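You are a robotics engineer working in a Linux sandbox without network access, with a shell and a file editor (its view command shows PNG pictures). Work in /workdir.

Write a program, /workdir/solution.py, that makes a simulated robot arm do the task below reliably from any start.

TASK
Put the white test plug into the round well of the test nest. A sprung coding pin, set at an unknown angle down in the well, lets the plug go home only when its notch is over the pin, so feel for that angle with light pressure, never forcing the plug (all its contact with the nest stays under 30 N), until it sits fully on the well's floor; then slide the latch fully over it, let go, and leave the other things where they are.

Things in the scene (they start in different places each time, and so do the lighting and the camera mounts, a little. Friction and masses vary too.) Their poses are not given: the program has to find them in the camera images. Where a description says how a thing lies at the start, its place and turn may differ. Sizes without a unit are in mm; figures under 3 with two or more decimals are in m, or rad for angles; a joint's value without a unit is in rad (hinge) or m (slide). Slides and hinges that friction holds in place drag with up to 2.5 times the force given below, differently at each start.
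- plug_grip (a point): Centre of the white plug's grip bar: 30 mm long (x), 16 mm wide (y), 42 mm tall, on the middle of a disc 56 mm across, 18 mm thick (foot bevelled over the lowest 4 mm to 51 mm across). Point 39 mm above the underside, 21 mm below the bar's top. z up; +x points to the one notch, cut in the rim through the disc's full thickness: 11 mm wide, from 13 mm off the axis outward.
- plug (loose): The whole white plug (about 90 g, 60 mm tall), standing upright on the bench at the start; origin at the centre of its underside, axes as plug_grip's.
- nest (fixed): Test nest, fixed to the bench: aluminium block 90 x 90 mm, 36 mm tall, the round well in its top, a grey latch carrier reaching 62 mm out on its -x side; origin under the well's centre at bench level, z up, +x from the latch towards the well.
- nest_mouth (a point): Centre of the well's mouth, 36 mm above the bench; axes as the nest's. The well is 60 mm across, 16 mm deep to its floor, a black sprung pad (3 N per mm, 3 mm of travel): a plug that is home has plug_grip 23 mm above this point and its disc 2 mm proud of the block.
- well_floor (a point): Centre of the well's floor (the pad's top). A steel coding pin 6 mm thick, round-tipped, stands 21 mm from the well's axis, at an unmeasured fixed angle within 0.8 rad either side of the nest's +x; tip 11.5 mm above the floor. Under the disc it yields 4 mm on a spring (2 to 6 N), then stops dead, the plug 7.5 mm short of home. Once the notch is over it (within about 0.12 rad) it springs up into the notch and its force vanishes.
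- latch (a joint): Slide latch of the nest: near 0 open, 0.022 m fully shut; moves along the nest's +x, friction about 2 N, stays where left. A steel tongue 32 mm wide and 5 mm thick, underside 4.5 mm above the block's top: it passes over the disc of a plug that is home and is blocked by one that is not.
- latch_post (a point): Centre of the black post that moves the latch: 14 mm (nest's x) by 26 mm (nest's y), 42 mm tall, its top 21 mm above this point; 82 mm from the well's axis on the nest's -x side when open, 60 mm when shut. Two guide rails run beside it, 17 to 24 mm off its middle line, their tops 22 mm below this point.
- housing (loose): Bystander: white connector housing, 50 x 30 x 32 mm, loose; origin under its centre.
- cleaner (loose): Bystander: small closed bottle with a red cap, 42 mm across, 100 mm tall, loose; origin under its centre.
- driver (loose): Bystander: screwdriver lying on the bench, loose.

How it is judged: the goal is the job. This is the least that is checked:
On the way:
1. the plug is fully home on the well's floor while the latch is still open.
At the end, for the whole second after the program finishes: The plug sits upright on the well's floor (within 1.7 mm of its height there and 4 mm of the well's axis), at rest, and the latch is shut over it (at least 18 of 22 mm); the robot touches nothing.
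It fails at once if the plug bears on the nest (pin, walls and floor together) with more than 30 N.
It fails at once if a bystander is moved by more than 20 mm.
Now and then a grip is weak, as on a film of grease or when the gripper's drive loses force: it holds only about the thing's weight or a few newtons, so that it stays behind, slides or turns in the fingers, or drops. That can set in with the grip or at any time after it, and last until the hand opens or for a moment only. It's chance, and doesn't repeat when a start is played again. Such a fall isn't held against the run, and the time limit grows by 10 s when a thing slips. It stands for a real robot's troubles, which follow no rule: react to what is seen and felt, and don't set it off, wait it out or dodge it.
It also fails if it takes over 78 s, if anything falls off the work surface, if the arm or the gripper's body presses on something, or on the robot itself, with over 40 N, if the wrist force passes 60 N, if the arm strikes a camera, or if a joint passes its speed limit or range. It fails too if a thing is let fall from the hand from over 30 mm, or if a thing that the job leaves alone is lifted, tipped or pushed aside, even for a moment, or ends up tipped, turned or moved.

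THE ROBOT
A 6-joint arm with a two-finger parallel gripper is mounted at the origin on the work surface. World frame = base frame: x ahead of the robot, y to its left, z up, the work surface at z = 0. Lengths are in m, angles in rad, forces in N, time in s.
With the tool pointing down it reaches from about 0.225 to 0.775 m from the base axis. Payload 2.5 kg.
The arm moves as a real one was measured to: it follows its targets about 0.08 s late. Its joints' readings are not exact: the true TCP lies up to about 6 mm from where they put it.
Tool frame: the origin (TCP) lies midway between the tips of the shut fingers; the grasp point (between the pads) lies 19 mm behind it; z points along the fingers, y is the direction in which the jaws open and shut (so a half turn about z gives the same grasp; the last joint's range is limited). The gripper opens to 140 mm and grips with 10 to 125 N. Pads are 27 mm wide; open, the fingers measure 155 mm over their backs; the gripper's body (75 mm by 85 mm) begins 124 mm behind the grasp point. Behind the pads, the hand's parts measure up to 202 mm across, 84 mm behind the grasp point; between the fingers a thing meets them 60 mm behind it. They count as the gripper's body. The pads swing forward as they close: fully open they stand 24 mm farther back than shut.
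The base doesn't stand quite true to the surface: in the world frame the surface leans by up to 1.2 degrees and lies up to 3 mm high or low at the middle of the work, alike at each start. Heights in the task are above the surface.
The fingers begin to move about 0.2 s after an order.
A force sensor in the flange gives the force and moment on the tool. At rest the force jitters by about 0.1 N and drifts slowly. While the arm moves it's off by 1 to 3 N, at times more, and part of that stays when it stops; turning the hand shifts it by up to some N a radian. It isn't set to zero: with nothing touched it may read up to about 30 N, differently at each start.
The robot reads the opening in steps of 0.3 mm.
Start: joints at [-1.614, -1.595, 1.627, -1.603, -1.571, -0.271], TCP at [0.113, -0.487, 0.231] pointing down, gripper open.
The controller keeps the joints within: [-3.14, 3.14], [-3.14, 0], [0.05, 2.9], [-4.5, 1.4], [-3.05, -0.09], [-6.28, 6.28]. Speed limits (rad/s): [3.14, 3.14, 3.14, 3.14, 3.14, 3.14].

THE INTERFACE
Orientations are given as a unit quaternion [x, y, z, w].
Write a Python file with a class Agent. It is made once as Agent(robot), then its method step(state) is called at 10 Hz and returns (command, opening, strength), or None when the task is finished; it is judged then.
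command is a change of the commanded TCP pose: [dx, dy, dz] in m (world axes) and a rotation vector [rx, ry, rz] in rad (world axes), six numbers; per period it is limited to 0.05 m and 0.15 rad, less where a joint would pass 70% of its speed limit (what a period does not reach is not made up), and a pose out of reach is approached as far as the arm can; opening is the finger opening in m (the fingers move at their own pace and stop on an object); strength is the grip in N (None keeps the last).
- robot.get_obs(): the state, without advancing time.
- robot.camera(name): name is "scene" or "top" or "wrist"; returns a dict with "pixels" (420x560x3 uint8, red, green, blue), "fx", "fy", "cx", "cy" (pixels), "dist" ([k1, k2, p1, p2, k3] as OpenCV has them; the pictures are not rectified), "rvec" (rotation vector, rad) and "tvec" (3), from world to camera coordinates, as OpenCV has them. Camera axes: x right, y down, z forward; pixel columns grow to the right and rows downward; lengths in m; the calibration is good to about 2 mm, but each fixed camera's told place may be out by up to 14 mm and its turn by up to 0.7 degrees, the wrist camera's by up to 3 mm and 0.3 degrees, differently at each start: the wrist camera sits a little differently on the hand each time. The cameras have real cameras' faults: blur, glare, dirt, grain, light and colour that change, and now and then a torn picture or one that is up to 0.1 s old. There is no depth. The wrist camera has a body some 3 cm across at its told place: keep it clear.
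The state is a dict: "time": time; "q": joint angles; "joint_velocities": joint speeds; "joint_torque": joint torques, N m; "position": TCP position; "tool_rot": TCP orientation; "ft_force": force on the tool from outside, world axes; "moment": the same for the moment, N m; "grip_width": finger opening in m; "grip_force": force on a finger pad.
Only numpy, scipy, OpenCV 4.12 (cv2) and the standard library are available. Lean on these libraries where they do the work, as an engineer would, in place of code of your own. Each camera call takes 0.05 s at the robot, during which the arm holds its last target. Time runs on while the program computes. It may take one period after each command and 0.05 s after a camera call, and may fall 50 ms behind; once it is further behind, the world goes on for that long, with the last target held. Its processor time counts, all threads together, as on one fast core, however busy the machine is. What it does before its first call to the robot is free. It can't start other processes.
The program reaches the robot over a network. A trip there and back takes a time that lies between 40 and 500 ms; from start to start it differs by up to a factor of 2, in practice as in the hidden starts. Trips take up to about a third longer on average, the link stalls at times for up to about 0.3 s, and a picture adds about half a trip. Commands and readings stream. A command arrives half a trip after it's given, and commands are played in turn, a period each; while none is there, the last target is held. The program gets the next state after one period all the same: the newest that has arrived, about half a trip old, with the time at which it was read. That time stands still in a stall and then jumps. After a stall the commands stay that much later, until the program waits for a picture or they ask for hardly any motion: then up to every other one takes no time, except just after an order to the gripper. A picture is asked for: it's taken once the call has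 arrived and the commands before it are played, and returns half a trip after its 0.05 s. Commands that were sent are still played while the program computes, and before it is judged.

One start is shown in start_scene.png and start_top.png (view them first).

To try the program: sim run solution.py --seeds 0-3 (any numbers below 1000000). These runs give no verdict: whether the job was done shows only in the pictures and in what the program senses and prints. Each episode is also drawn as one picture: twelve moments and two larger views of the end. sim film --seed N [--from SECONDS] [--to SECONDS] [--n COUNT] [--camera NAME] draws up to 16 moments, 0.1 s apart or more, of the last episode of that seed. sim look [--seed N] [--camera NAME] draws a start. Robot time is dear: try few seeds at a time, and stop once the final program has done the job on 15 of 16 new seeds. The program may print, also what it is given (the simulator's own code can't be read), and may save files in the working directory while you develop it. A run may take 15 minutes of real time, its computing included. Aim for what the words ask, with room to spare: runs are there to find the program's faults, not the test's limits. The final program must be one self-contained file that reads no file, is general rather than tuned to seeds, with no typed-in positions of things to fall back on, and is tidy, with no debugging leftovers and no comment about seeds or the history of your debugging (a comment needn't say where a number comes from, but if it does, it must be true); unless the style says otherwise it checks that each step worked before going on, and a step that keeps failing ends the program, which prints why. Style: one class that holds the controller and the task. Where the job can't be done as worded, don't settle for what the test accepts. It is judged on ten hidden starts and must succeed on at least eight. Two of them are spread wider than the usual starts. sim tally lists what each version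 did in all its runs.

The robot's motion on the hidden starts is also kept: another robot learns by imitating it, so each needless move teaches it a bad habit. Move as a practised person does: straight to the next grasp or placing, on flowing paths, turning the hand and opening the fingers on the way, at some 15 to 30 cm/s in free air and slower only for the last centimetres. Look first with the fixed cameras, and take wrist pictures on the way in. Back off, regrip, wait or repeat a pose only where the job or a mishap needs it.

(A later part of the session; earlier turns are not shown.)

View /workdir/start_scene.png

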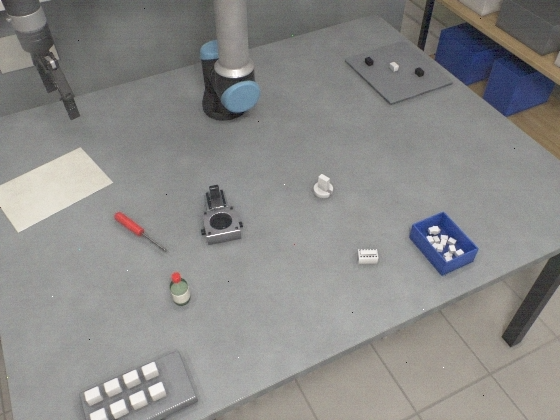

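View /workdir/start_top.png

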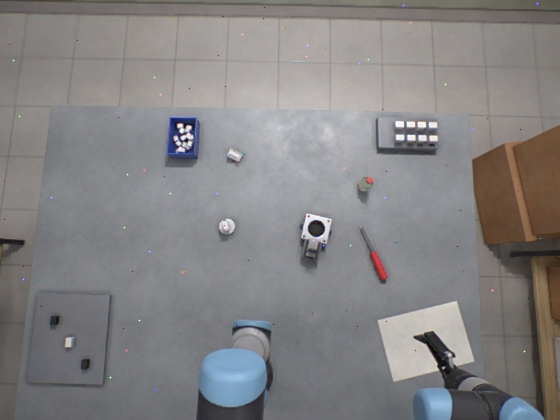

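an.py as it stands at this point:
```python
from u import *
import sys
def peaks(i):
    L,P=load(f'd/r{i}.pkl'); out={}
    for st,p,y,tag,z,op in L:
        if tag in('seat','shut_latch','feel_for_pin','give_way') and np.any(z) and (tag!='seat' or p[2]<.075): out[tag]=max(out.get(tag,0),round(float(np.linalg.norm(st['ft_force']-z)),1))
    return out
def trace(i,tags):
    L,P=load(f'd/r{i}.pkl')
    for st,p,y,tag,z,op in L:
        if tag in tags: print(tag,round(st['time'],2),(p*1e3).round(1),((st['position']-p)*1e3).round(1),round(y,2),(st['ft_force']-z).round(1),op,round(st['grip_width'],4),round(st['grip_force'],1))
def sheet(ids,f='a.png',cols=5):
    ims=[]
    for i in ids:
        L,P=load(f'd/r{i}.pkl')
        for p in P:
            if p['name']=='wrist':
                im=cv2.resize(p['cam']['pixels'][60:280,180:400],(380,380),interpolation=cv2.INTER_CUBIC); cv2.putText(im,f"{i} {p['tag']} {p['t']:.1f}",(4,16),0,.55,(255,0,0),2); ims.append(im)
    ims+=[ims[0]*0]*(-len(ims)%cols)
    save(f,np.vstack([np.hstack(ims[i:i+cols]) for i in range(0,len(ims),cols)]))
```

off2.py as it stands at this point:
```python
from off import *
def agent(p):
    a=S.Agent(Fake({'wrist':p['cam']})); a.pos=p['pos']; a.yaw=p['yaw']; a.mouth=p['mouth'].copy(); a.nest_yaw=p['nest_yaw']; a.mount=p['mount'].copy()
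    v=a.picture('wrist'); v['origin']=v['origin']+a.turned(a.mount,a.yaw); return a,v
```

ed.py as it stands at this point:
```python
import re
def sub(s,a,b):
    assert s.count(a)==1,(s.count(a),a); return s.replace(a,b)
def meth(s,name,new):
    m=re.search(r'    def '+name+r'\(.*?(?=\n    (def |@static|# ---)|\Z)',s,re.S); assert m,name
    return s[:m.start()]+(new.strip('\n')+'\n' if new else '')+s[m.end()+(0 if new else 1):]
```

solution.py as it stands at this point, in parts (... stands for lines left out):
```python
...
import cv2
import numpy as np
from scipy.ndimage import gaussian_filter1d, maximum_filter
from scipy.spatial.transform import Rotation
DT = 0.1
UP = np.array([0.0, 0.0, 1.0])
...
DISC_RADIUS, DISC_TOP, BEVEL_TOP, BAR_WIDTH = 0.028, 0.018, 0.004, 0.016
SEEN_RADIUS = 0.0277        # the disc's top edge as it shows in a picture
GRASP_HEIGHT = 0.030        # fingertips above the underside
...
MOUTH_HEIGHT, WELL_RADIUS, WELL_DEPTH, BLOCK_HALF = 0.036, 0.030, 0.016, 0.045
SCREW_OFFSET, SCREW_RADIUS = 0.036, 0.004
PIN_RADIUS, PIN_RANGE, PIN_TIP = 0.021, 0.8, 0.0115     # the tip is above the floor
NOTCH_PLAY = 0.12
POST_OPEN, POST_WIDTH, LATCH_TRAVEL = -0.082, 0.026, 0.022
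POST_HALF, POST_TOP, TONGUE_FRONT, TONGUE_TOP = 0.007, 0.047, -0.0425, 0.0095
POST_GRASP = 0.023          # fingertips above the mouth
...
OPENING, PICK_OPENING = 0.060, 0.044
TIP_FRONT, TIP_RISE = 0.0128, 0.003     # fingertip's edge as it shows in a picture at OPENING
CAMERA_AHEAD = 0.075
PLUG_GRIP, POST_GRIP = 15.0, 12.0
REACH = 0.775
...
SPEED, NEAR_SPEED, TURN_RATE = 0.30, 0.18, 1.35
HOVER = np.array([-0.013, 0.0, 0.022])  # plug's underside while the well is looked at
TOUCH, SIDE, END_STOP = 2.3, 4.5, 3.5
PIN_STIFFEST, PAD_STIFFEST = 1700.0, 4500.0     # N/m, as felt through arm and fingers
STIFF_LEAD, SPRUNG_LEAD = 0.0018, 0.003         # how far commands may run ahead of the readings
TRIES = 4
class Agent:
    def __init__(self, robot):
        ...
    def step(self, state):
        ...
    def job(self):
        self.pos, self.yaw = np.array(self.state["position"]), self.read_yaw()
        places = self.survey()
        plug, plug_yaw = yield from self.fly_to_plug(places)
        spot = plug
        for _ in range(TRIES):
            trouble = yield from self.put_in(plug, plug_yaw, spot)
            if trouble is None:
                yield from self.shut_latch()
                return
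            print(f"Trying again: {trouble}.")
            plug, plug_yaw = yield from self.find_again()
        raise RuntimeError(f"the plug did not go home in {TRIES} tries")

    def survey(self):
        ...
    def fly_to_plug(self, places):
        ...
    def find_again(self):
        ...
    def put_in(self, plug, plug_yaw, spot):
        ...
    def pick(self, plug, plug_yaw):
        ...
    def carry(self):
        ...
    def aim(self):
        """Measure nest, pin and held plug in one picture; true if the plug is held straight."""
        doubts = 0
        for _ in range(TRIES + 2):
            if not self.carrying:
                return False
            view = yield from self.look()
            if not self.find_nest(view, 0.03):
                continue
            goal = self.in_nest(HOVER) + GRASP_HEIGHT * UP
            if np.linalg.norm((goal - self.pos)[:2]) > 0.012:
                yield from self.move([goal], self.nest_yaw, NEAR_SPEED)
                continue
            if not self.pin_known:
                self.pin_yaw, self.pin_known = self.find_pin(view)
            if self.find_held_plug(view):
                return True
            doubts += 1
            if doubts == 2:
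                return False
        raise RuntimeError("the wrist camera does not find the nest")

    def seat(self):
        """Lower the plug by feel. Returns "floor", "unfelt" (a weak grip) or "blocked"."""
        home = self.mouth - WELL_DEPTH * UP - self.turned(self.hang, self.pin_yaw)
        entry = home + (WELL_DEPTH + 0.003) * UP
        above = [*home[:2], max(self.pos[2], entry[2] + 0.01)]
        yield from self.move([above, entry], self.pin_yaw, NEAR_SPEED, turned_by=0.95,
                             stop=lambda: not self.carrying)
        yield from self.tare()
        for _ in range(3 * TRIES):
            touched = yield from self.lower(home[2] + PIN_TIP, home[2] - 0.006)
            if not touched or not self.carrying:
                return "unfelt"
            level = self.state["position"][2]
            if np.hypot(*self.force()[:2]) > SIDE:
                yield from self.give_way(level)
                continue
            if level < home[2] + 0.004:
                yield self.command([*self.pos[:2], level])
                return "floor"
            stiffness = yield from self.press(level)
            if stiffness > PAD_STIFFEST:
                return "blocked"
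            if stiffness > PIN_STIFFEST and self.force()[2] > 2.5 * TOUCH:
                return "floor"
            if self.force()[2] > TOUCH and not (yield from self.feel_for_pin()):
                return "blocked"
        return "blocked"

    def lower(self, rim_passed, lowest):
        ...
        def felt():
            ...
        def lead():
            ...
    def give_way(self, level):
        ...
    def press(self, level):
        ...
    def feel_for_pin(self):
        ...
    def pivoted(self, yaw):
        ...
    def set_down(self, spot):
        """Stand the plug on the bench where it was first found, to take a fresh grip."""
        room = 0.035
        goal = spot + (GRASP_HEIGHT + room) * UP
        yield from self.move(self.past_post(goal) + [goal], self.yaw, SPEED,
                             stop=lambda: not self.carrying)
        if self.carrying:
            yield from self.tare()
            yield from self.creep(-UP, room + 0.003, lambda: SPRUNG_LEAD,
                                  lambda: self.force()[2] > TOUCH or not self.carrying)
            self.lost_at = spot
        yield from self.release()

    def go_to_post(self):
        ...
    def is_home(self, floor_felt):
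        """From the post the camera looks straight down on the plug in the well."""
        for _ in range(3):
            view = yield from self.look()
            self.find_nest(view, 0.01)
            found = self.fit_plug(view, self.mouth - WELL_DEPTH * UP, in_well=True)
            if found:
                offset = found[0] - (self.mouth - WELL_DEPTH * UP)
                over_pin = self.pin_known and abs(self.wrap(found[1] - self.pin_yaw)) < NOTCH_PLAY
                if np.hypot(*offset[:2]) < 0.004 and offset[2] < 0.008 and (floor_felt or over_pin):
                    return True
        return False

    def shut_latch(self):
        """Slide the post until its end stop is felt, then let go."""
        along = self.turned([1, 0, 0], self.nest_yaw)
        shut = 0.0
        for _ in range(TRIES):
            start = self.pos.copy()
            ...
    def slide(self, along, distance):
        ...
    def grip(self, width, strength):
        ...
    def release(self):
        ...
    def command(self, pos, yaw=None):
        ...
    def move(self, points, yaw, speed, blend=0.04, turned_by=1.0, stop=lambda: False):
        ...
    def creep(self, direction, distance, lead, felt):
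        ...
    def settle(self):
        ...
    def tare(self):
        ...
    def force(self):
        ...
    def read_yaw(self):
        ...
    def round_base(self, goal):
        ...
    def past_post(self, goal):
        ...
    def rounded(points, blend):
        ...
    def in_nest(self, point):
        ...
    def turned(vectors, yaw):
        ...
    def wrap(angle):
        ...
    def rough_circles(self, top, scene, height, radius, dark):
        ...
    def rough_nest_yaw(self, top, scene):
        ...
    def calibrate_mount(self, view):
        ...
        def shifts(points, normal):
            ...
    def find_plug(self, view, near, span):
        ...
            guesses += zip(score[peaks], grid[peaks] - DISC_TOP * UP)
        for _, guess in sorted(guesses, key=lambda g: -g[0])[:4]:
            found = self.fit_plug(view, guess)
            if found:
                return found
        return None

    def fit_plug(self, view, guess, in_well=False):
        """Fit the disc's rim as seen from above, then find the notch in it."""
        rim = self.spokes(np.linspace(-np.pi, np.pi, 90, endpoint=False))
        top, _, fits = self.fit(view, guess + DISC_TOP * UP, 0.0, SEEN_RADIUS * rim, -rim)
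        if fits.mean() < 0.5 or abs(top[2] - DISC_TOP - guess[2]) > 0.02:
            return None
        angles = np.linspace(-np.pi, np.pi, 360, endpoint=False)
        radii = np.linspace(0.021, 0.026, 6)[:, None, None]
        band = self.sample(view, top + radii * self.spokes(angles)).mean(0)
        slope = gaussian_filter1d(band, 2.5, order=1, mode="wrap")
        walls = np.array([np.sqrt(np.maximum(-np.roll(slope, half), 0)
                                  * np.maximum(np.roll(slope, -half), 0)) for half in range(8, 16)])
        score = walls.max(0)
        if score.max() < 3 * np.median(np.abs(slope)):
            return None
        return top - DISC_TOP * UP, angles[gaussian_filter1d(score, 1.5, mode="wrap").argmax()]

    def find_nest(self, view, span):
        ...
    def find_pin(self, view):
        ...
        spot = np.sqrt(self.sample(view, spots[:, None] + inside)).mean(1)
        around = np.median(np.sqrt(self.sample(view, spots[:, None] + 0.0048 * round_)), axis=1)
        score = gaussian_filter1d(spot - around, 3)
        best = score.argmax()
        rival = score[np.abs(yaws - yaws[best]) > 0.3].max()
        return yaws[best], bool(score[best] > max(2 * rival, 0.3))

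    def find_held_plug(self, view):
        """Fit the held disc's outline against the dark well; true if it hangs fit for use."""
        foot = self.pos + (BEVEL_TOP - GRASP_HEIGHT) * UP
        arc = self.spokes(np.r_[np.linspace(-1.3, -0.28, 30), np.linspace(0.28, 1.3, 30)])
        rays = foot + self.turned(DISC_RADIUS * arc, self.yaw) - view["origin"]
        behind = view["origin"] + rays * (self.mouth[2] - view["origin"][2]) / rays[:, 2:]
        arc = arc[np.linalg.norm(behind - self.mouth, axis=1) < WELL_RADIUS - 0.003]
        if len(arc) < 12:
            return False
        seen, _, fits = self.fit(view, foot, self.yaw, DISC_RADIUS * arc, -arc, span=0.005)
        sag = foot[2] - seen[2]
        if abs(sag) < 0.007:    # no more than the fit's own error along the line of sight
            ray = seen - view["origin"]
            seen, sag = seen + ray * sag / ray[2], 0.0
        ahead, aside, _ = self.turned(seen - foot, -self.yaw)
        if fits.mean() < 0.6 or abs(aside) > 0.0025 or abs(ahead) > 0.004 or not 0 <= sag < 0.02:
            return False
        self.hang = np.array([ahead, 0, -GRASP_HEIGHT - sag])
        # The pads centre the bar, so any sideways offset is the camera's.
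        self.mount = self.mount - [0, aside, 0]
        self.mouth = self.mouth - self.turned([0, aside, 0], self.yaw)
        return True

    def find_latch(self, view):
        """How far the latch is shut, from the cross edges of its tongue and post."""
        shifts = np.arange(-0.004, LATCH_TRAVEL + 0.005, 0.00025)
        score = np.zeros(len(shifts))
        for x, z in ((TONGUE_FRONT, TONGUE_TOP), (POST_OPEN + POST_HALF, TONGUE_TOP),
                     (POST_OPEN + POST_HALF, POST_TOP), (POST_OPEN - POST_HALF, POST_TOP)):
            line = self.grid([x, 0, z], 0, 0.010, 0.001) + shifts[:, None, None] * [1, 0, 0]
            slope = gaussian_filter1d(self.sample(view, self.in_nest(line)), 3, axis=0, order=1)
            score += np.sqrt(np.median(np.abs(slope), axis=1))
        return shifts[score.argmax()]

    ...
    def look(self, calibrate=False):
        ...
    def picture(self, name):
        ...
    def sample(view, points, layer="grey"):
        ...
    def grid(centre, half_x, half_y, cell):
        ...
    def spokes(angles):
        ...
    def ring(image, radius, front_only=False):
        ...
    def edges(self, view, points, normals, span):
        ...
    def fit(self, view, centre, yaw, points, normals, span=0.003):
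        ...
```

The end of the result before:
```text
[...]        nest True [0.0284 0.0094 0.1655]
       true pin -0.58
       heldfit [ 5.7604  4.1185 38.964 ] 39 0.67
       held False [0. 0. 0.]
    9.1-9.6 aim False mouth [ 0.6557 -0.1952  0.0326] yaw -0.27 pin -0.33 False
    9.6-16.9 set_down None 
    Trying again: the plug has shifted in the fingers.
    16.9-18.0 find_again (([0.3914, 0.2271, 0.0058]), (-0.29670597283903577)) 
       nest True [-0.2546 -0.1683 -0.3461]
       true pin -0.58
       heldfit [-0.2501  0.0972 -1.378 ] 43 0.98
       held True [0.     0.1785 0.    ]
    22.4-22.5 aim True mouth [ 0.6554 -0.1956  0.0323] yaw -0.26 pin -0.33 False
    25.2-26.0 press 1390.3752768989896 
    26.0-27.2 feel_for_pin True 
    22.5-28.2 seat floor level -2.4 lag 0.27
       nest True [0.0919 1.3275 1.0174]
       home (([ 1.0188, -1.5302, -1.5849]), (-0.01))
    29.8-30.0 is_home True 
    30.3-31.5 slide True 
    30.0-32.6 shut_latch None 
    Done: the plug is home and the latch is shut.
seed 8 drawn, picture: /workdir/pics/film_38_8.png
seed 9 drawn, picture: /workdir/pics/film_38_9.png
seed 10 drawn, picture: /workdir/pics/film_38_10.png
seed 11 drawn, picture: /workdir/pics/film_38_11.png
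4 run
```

```bash
cd /workdir; python3 -c "
from an import *
for i in range(8,12): print(peaks(i))
sheet([8,11,9,10]); trace(11,['set_down'])" | tr -s ' ' | tail -22
```

View /workdir/a.png

View /workdir/pics/film_38_8.png

```text
set_down 14.71 [391.1 224.3 47.9] [-0.1 0. 3. ] -0.29 [-0.3 0.4 1.3] 0.0 0.0153 17.2
set_down 14.81 [391.1 224.3 47. ] [-0.1 0. 3. ] -0.29 [-0.3 0.7 0.9] 0.0 0.0153 17.2
set_down 14.91 [391.1 224.3 46.1] [-0.1 -0. 3. ] -0.29 [-0.5 1. 0.6] 0.0 0.0153 17.2
set_down 15.01 [391.1 224.3 45.1] [-0.1 -0. 3. ] -0.29 [-0.5 0.2 0.6] 0.0 0.0153 17.2
set_down 15.09 [391.1 224.3 44.3] [-0.1 0. 3. ] -0.29 [-0.4 0.7 0.4] 0.0 0.0153 17.2
set_down 15.21 [391.1 224.3 43.2] [-0.1 0. 3. ] -0.29 [-0.7 0.6 0.3] 0.0 0.0153 17.2
set_down 15.31 [391.1 224.3 42.3] [-0.1 0. 3. ] -0.29 [-0. 0.5 0.6] 0.0 0.0153 17.2
set_down 15.41 [391.1 224.3 41.4] [-0.1 0. 3. ] -0.29 [-0.4 0.6 0.6] 0.0 0.0153 17.2
set_down 15.5 [391.1 224.3 40.5] [-0.1 0. 3. ] -0.29 [-0.9 0.5 0.3] 0.0 0.0153 17.2
set_down 15.61 [391.1 224.3 39.4] [-0.1 0. 3. ] -0.29 [0.2 0.7 0.6] 0.0 0.0153 17.2
set_down 15.7 [391.1 224.3 38.6] [-0.1 0. 3. ] -0.29 [0.2 0.4 0.5] 0.0 0.0153 17.2
set_down 15.81 [391.1 224.3 37.7] [-0.1 0. 3. ] -0.29 [ 0.1 -0.2 0.7] 0.0 0.0153 17.2
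set_down 15.9 [391.1 224.3 36.7] [-0.1 0. 3. ] -0.29 [-0.4 -0.4 0.4] 0.0 0.0153 17.2
set_down 16.0 [391.1 224.3 35.8] [-0.1 0. 3. ] -0.29 [0. 0.5 0.1] 0.0 0.0153 17.2
set_down 16.11 [391.1 224.3 34.8] [-0.1 0. 3. ] -0.29 [ 0. 0.7 -0.1] 0.0 0.0153 17.2
set_down 16.21 [391.1 224.3 33.9] [-0.1 0. 3. ] -0.29 [0. 0.2 0.4] 0.0 0.0153 17.2
set_down 16.3 [391.1 224.3 33. ] [-0.1 -0. 3. ] -0.29 [0.1 0.2 0.2] 0.0 0.0153 17.2
set_down 16.41 [391.1 224.3 33. ] [0.4 0. 2.5] -0.29 [-2. -1.3 16.1] 0.06 0.0153 18.7
set_down 16.51 [391.1 224.3 33. ] [1. 0.1 2.2] -0.29 [-3.7 -4. 25.9] 0.06 0.0153 19.4
set_down 16.61 [391.1 224.3 33. ] [1.6 0.2 1.9] -0.29 [-5.5 -3.8 35.7] 0.06 0.0153 20.5
set_down 16.71 [391.1 224.3 33. ] [1.7 0.2 1.9] -0.29 [-5.9 -3.8 35.5] 0.06 0.0153 20.5
set_down 16.8 [391.1 224.3 33. ] [0.8 0.2 1. ] -0.29 [-1. -0.2 0.1] 0.06 0.0234 0.0
```

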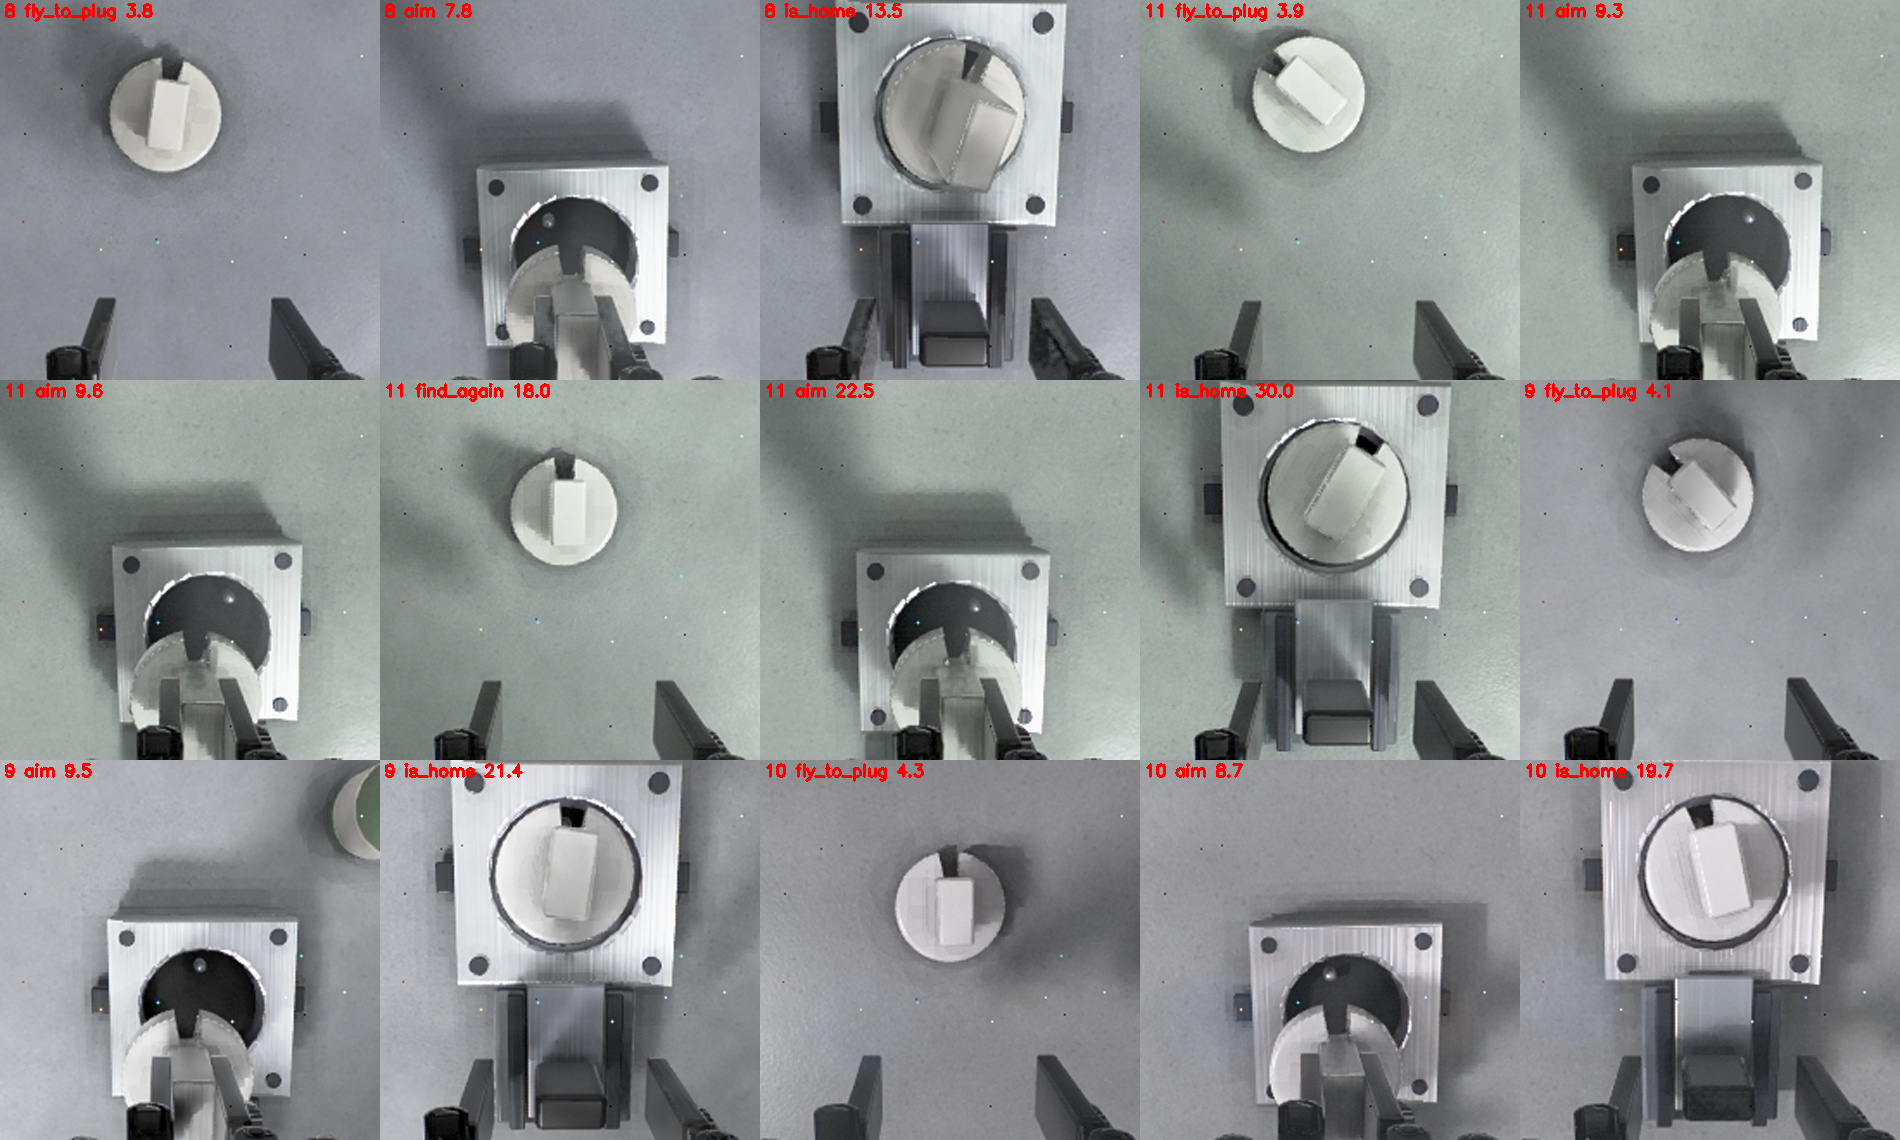

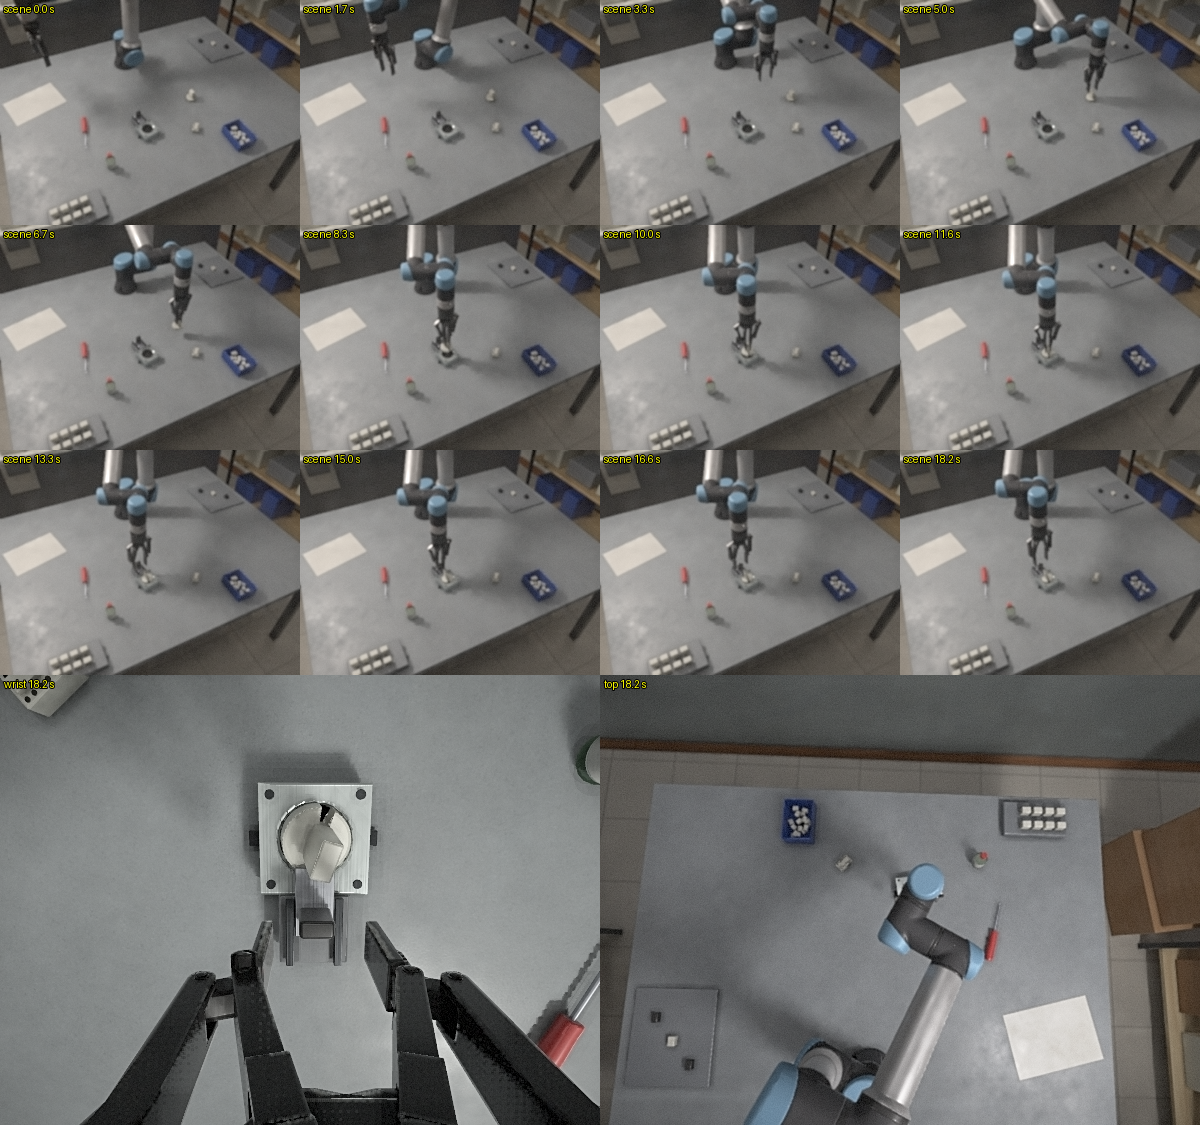

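```bash
cd /workdir; cat > t4.py <<'E'
from off2 import *
ims=[]
for i in range(4,12):
  for p in load(f'd/r{i}.pkl')[1]:
    if p['tag']=='aim':
        a,v=agent(p); a.find_nest(v,.03); foot=a.pos-.026*S.UP
        g=a.sample(v,foot+a.turned(a.grid([.018,0,0],.022,.036,.00016),a.yaw))[::-1,::-1]; ims.append(cv2.normalize(g,None,0,255,cv2.NORM_MINMAX))
        arc = a.spokes(np.r_[np.linspace(-1.3, -0.28, 30), np.linspace(0.28, 1.3, 30)])
        rays = foot + a.turned(.028 * arc, a.yaw) - v["origin"]
        behind = v["origin"] + rays * (a.mouth[2] - v["origin"][2]) / rays[:, 2:]
        arc = arc[np.linalg.norm(behind - a.mouth, axis=1) < .027]
        pad=np.median(a.sample(v,a.in_nest(a.grid([.018,0,-.016],.005,.012,.001))))
        white=np.median(a.sample(v,(foot+.014*S.UP+a.turned(.023*arc,a.yaw))[None]))
        out=[]
        for G in (v['grey'],np.log(v['grey']+5),np.clip(v['grey'],pad,pad+.6*(white-pad))):
            w=dict(v,grey=G.astype(np.float32)); r=a.fit(w,foot,a.yaw,.028*arc,-arc,span=.005); d=r[0]-foot; ray=r[0]-v['origin']; e=a.turned(d-ray*d[2]/ray[2],-a.yaw); e[2]=d[2]
            out.append(f'{(e*1e3).round(1)} {r[2].mean():.2f}')
        print(i,round(pad),round(white),*out)
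ims+=[ims[0]*0]*(-len(ims)%4)
save('a.png',np.vstack([np.hstack(ims[i:i+4]) for i in range(0,len(ims),4)]).astype(np.uint8))
E
python3 t4.py
```

View /workdir/a.png

```text
4 22 104 [-1.3  0.2  1.8] 1.00 [-1.4  0.2  4.3] 1.00 [-1.8  0.3  5.4] 1.00
5 83 184 [-0.8 -1.5  5. ] 1.00 [-0.6 -1.5  5.1] 1.00 [-1.1 -1.4  7.1] 1.00
6 50 180 [-0.6  0.3 -0.7] 1.00 [-0.7  0.3  0.7] 1.00 [-0.6  0.3  0.4] 0.98
7 40 206 [ 0.3 -0.5 -2.9] 1.00 [-0.2 -0.4  2.5] 1.00 [-0.1 -0.6  1. ] 1.00
8 57 197 [  1.4   1.2 -12.5] 0.73 [ 1.   0.8 -6.5] 1.00 [ 0.6  0.7 -3.8] 1.00
9 28 167 [-1.8  0.2  2. ] 0.97 [-2.   0.4  5.1] 0.97 [-1.8  0.2  2.6] 0.97
10 57 186 [-1.5  0.7  5.5] 0.98 [-1.5  0.7  6.5] 1.00 [-1.8  0.7  7. ] 0.93
11 69 207 [-8.7  2.1 39.3] 0.67 [-1.8  0.4  3.5] 0.95 [-2.4  0.3  6.8] 0.97
11 69 207 [-8.6  2.1 39. ] 0.67 [-1.8  0.5  3.6] 0.95 [-2.5  0.4  7.2] 0.97
11 57 143 [ 0.2  0.2 -1.4] 0.98 [0.  0.2 1. ] 1.00 [-0.7 -0.2  6.1] 1.00
```

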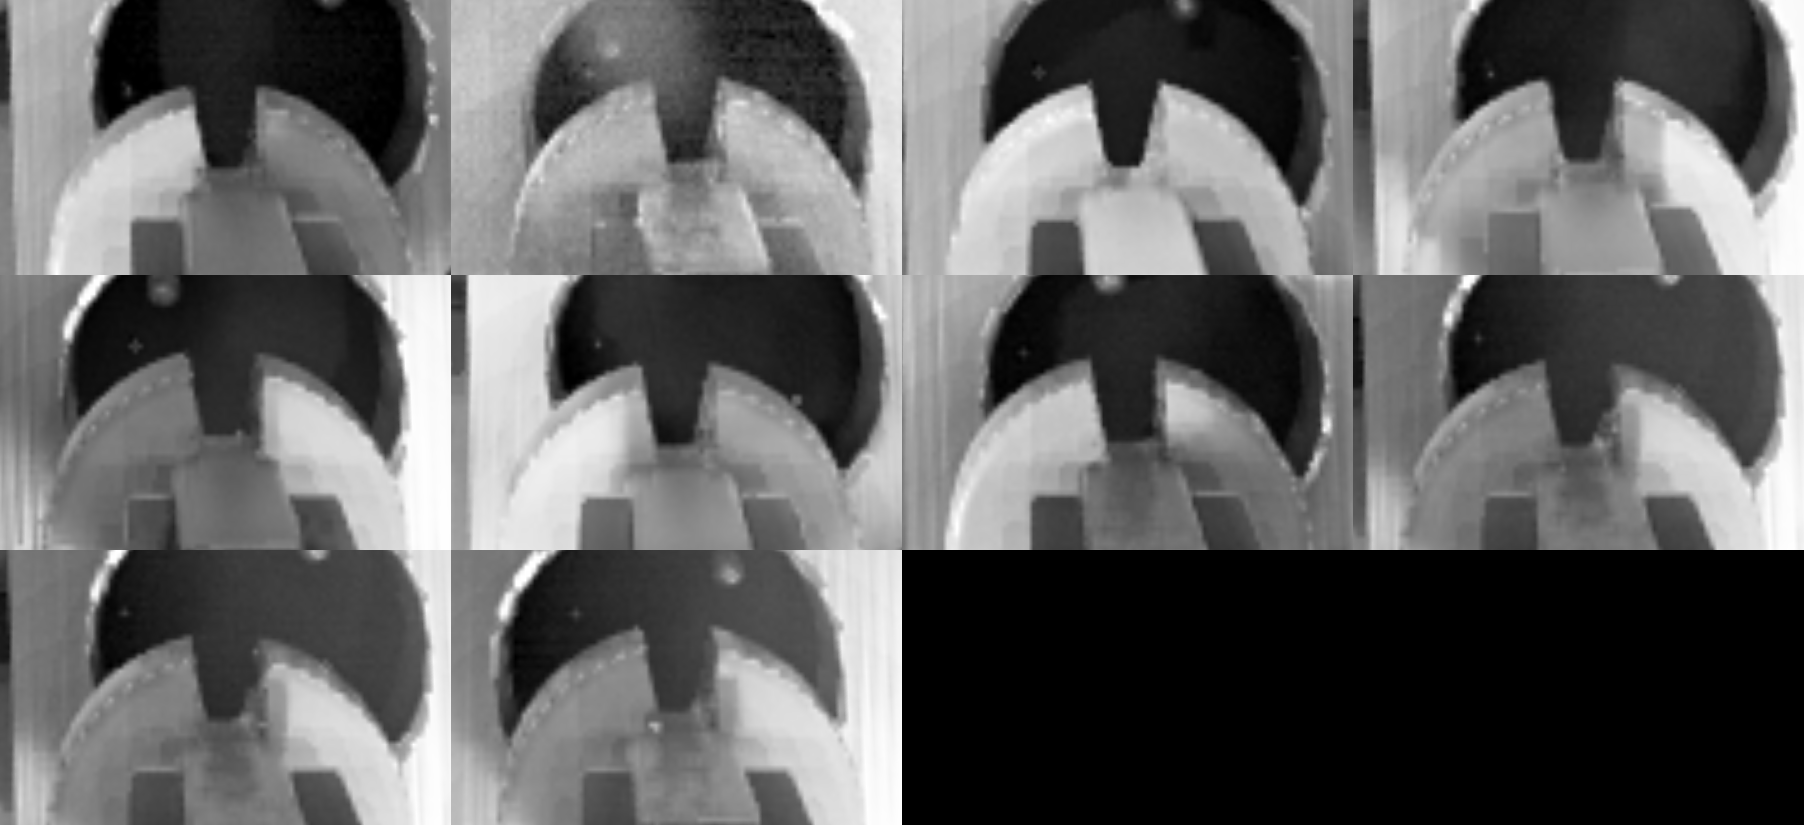

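```bash
cd /workdir; python3 - <<'E'
from ed import *
s=open('solution.py').read()
s=meth(s,'find_held_plug','''
    def find_held_plug(self, view):
        """Fit the held disc's outline against the dark well; true if it hangs fit for use."""
        foot = self.pos + (BEVEL_TOP - GRASP_HEIGHT) * UP
        arc = self.spokes(np.r_[np.linspace(-1.3, -0.28, 30), np.linspace(0.28, 1.3, 30)])
        outline = foot + self.turned(DISC_RADIUS * arc, self.yaw)
        rays = outline - view["origin"]
        behind = view["origin"] + rays * (self.mouth[2] - view["origin"][2]) / rays[:, 2:]
        on_dark = np.linalg.norm(behind - self.mouth, axis=1) < WELL_RADIUS - 0.004
        if on_dark.sum() < 12:
            return False
        inward = -arc[on_dark]
        gaps, steepness = self.edges(view, outline[on_dark], self.turned(inward, self.yaw), 0.005,
                                     first=True)
        (ahead, aside), misses = self.solve(inward[:, :2], gaps, steepness > 0)
        if np.mean(np.abs(misses) < 0.0006) < 0.6 or abs(aside) > 0.003 or abs(ahead) > 0.004:
            return False
        # A plug that has slid down shows farther ahead than a grasp's own error explains.
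        offset = min(ahead, 0.001)
        sight = self.turned(view["origin"] - foot, -self.yaw) - [0.85 * DISC_RADIUS, 0, 0]
        self.hang = np.array([offset, 0, -GRASP_HEIGHT - (ahead - offset) * sight[2] / sight[0]])
        # The pads centre the bar, so any sideways offset is the camera's.
        self.mount = self.mount - [0, aside, 0]
        self.mouth = self.mouth - self.turned([0, aside, 0], self.yaw)
        return True
''')
s=meth(s,'edges','''
    def edges(self, view, points, normals, span, first=False):
        """Along each normal, where the picture brightens most steeply (or first does so
        clearly), and how steeply."""
        steps = np.arange(-span - 0.001, span + 0.00101, 0.0001)
        lines = self.sample(view, points[:, None] + normals[:, None] * steps[:, None])
        slope = gaussian_filter1d(lines, 6, axis=1, order=1)[:, 10:-10]
        steepest = slope.max(1)
        if first:
            peaks = slope == maximum_filter(slope, (1, 11))
            slope = peaks & (slope >= 0.25 * steepest[:, None])
        return steps[10:-10][slope.argmax(1)], steepest
''')
s=meth(s,'fit','''
    def fit(self, view, centre, yaw, points, normals):
        """Fit a level outline, whose normals point to the brighter side, to the picture's edges.
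        Its size gives its height. Returns centre, yaw and which points found their edge."""
        for span in (0.003, 0.002, 0.0015, 0.0015):
            arms, across = self.turned(points, yaw), self.turned(normals, yaw)
            gaps, steepness = self.edges(view, centre + arms, across, span)
            rays = centre + arms - view["origin"]
            effect = np.c_[across[:, :2], -(across * rays).sum(1) / rays[:, 2],
                           np.cross(arms, across)[:, 2]]
            trust = np.clip(steepness / (np.median(np.abs(steepness)) + 1e-6), 0, 1)
            change, misses = self.solve(effect, gaps, trust)
            centre, yaw = centre + change[:3], yaw + change[3]
        return centre, yaw, (np.abs(misses) < 0.0005) & (trust > 0.15)

    @staticmethod
    def solve(effect, gaps, trust):
        """Least squares for effect @ change = gaps that plays down the points far off."""
        weight = trust
        for _ in range(8):
            change = np.linalg.lstsq(effect * weight[:, None], gaps * weight, rcond=1e-5)[0]
            misses = gaps - effect @ change
            weight = trust / np.hypot(1, misses / 0.0003)
        return change, misses
''')
s=sub(s,'''        home = self.mouth - WELL_DEPTH * UP - self.turned(self.hang, self.pin_yaw)
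        entry = home + (WELL_DEPTH + 0.003) * UP
        above = [*home[:2], max(self.pos[2], entry[2] + 0.01)]
        yield from self.move([above, entry], self.pin_yaw, NEAR_SPEED, turned_by=0.95,
''','''        entry = self.mouth + 0.003 * UP - self.turned(self.hang, self.pin_yaw)
        above = [*entry[:2], max(self.pos[2], entry[2] + 0.01)]
        home = self.mouth[2] - WELL_DEPTH + GRASP_HEIGHT     # TCP's level if nothing has slid
        yield from self.move([above, entry], self.pin_yaw, NEAR_SPEED, blend=0.012, turned_by=0.9,
''')
s=sub(s,"self.lower(home[2] + PIN_TIP, home[2] - 0.006)","self.lower(home + PIN_TIP, home - 0.007)")
s=sub(s,"level < home[2] + 0.004","level < home + 0.003")
s=sub(s,'''                over_pin = self.pin_known and abs(self.wrap(found[1] - self.pin_yaw)) < NOTCH_PLAY
                if np.hypot(*offset[:2]) < 0.004 and offset[2] < 0.008 and (floor_felt or over_pin):
''','''                over_pin = self.pin_known and abs(self.wrap(found[1] - self.pin_yaw)) < NOTCH_PLAY
                down = np.hypot(*offset[:2]) < 0.004 and offset[2] < 0.002
                if down and (floor_felt or over_pin):
''')
s=sub(s,"room = 0.035","room = 0.032")
s=sub(s,"room + 0.003, lambda: SPRUNG_LEAD","room + 0.003, lambda: STIFF_LEAD")
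s=sub(s,'''            slope = gaussian_filter1d(self.sample(view, self.in_nest(line)), 3, axis=0, order=1)
            score += np.sqrt(np.median(np.abs(slope), axis=1))
''','''            shade = np.log(self.sample(view, self.in_nest(line)).mean(1) + 5)
            score += np.sqrt(np.abs(gaussian_filter1d(shade, 3, order=1)))
''')
s=sub(s,", in_well=True)",")"); s=sub(s,", in_well=False)",")")
open('solution.py','w').write(s)
w=open('wrap.txt').read()
w=sub(w,"            if name=='fit' and k: print('   heldfit',s.turned(r[0]-a[1],-s.yaw)*1e3,len(r[2]),r[2].mean().round(2))\n","")
w=sub(w,"print('   held',r,s.turned(m-s.mouth,-s.yaw)*1e3)","print('   held',r,s.hang*1e3,round(s.turned(m-s.mouth,-s.yaw)[1]*1e3,1))")
w=sub(w,"name=='fit_plug' and k","name=='fit_plug' and s.tag=='is_home'")
open('wrap.txt','w').write(w)
E
cat > t5.py <<'E'
from off2 import *
import sys
for i in range(int(sys.argv[1]),int(sys.argv[2])):
  o=[]
  for p in load(f'd/r{i}.pkl')[1]:
    if p['name']!='wrist': continue
    a,v=agent(p)
    if p['tag'] in ('is_home','shut_latch'): a.find_nest(v,.01); o.append(f"{p['tag']} {a.find_latch(v)*1e3:.1f}")
    if p['tag']=='aim':
        a.find_nest(v,.03); sv=a.solve
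        def f(*x): r=sv(*x); o.append(f'held {(r[0]*1e3).round(1)} {np.mean(abs(r[1])<.0006):.2f} n{len(r[1])}'); return r
        a.solve=f; a.find_held_plug(v)
  print(i,*o,sep=' | ')
E
python3 t5.py 0 12
```

```text
0 | held [-1.3 -0. ] 1.00 n28 | held [-1.3  0. ] 1.00 n28 | held [-1.3  0. ] 1.00 n28 | held [-1.3 -0. ] 1.00 n28 | held [-0.8  0. ] 1.00 n31 | is_home 1.8
1 | held [0.7 0.4] 1.00 n34 | is_home 1.3
2 | held [0.5 0.1] 0.97 n32 | is_home 0.8
3 | held [-2.3  0.1] 0.96 n26 | is_home 2.0
4 | held [-1.1  0.1] 1.00 n35 | is_home 0.5
5 | held [-0.1 -1.5] 0.97 n40 | is_home 1.3 | shut_latch 10.0
6 | held [-0.7  0.4] 1.00 n39 | is_home 2.3 | shut_latch 21.5
7 | held [-0.1 -0.4] 1.00 n36 | is_home 0.8
8 | held [0.1 0.8] 0.79 n39 | is_home 0.3
9 | held [-1.5  0.2] 0.94 n35 | is_home -0.2
10 | held [-0.8  0.5] 0.97 n40 | is_home 2.5
11 | held [-1.5  0.5] 0.86 n36 | held [-1.5  0.5] 0.86 n36 | held [0.  0.2] 1.00 n41 | is_home 2.3
```

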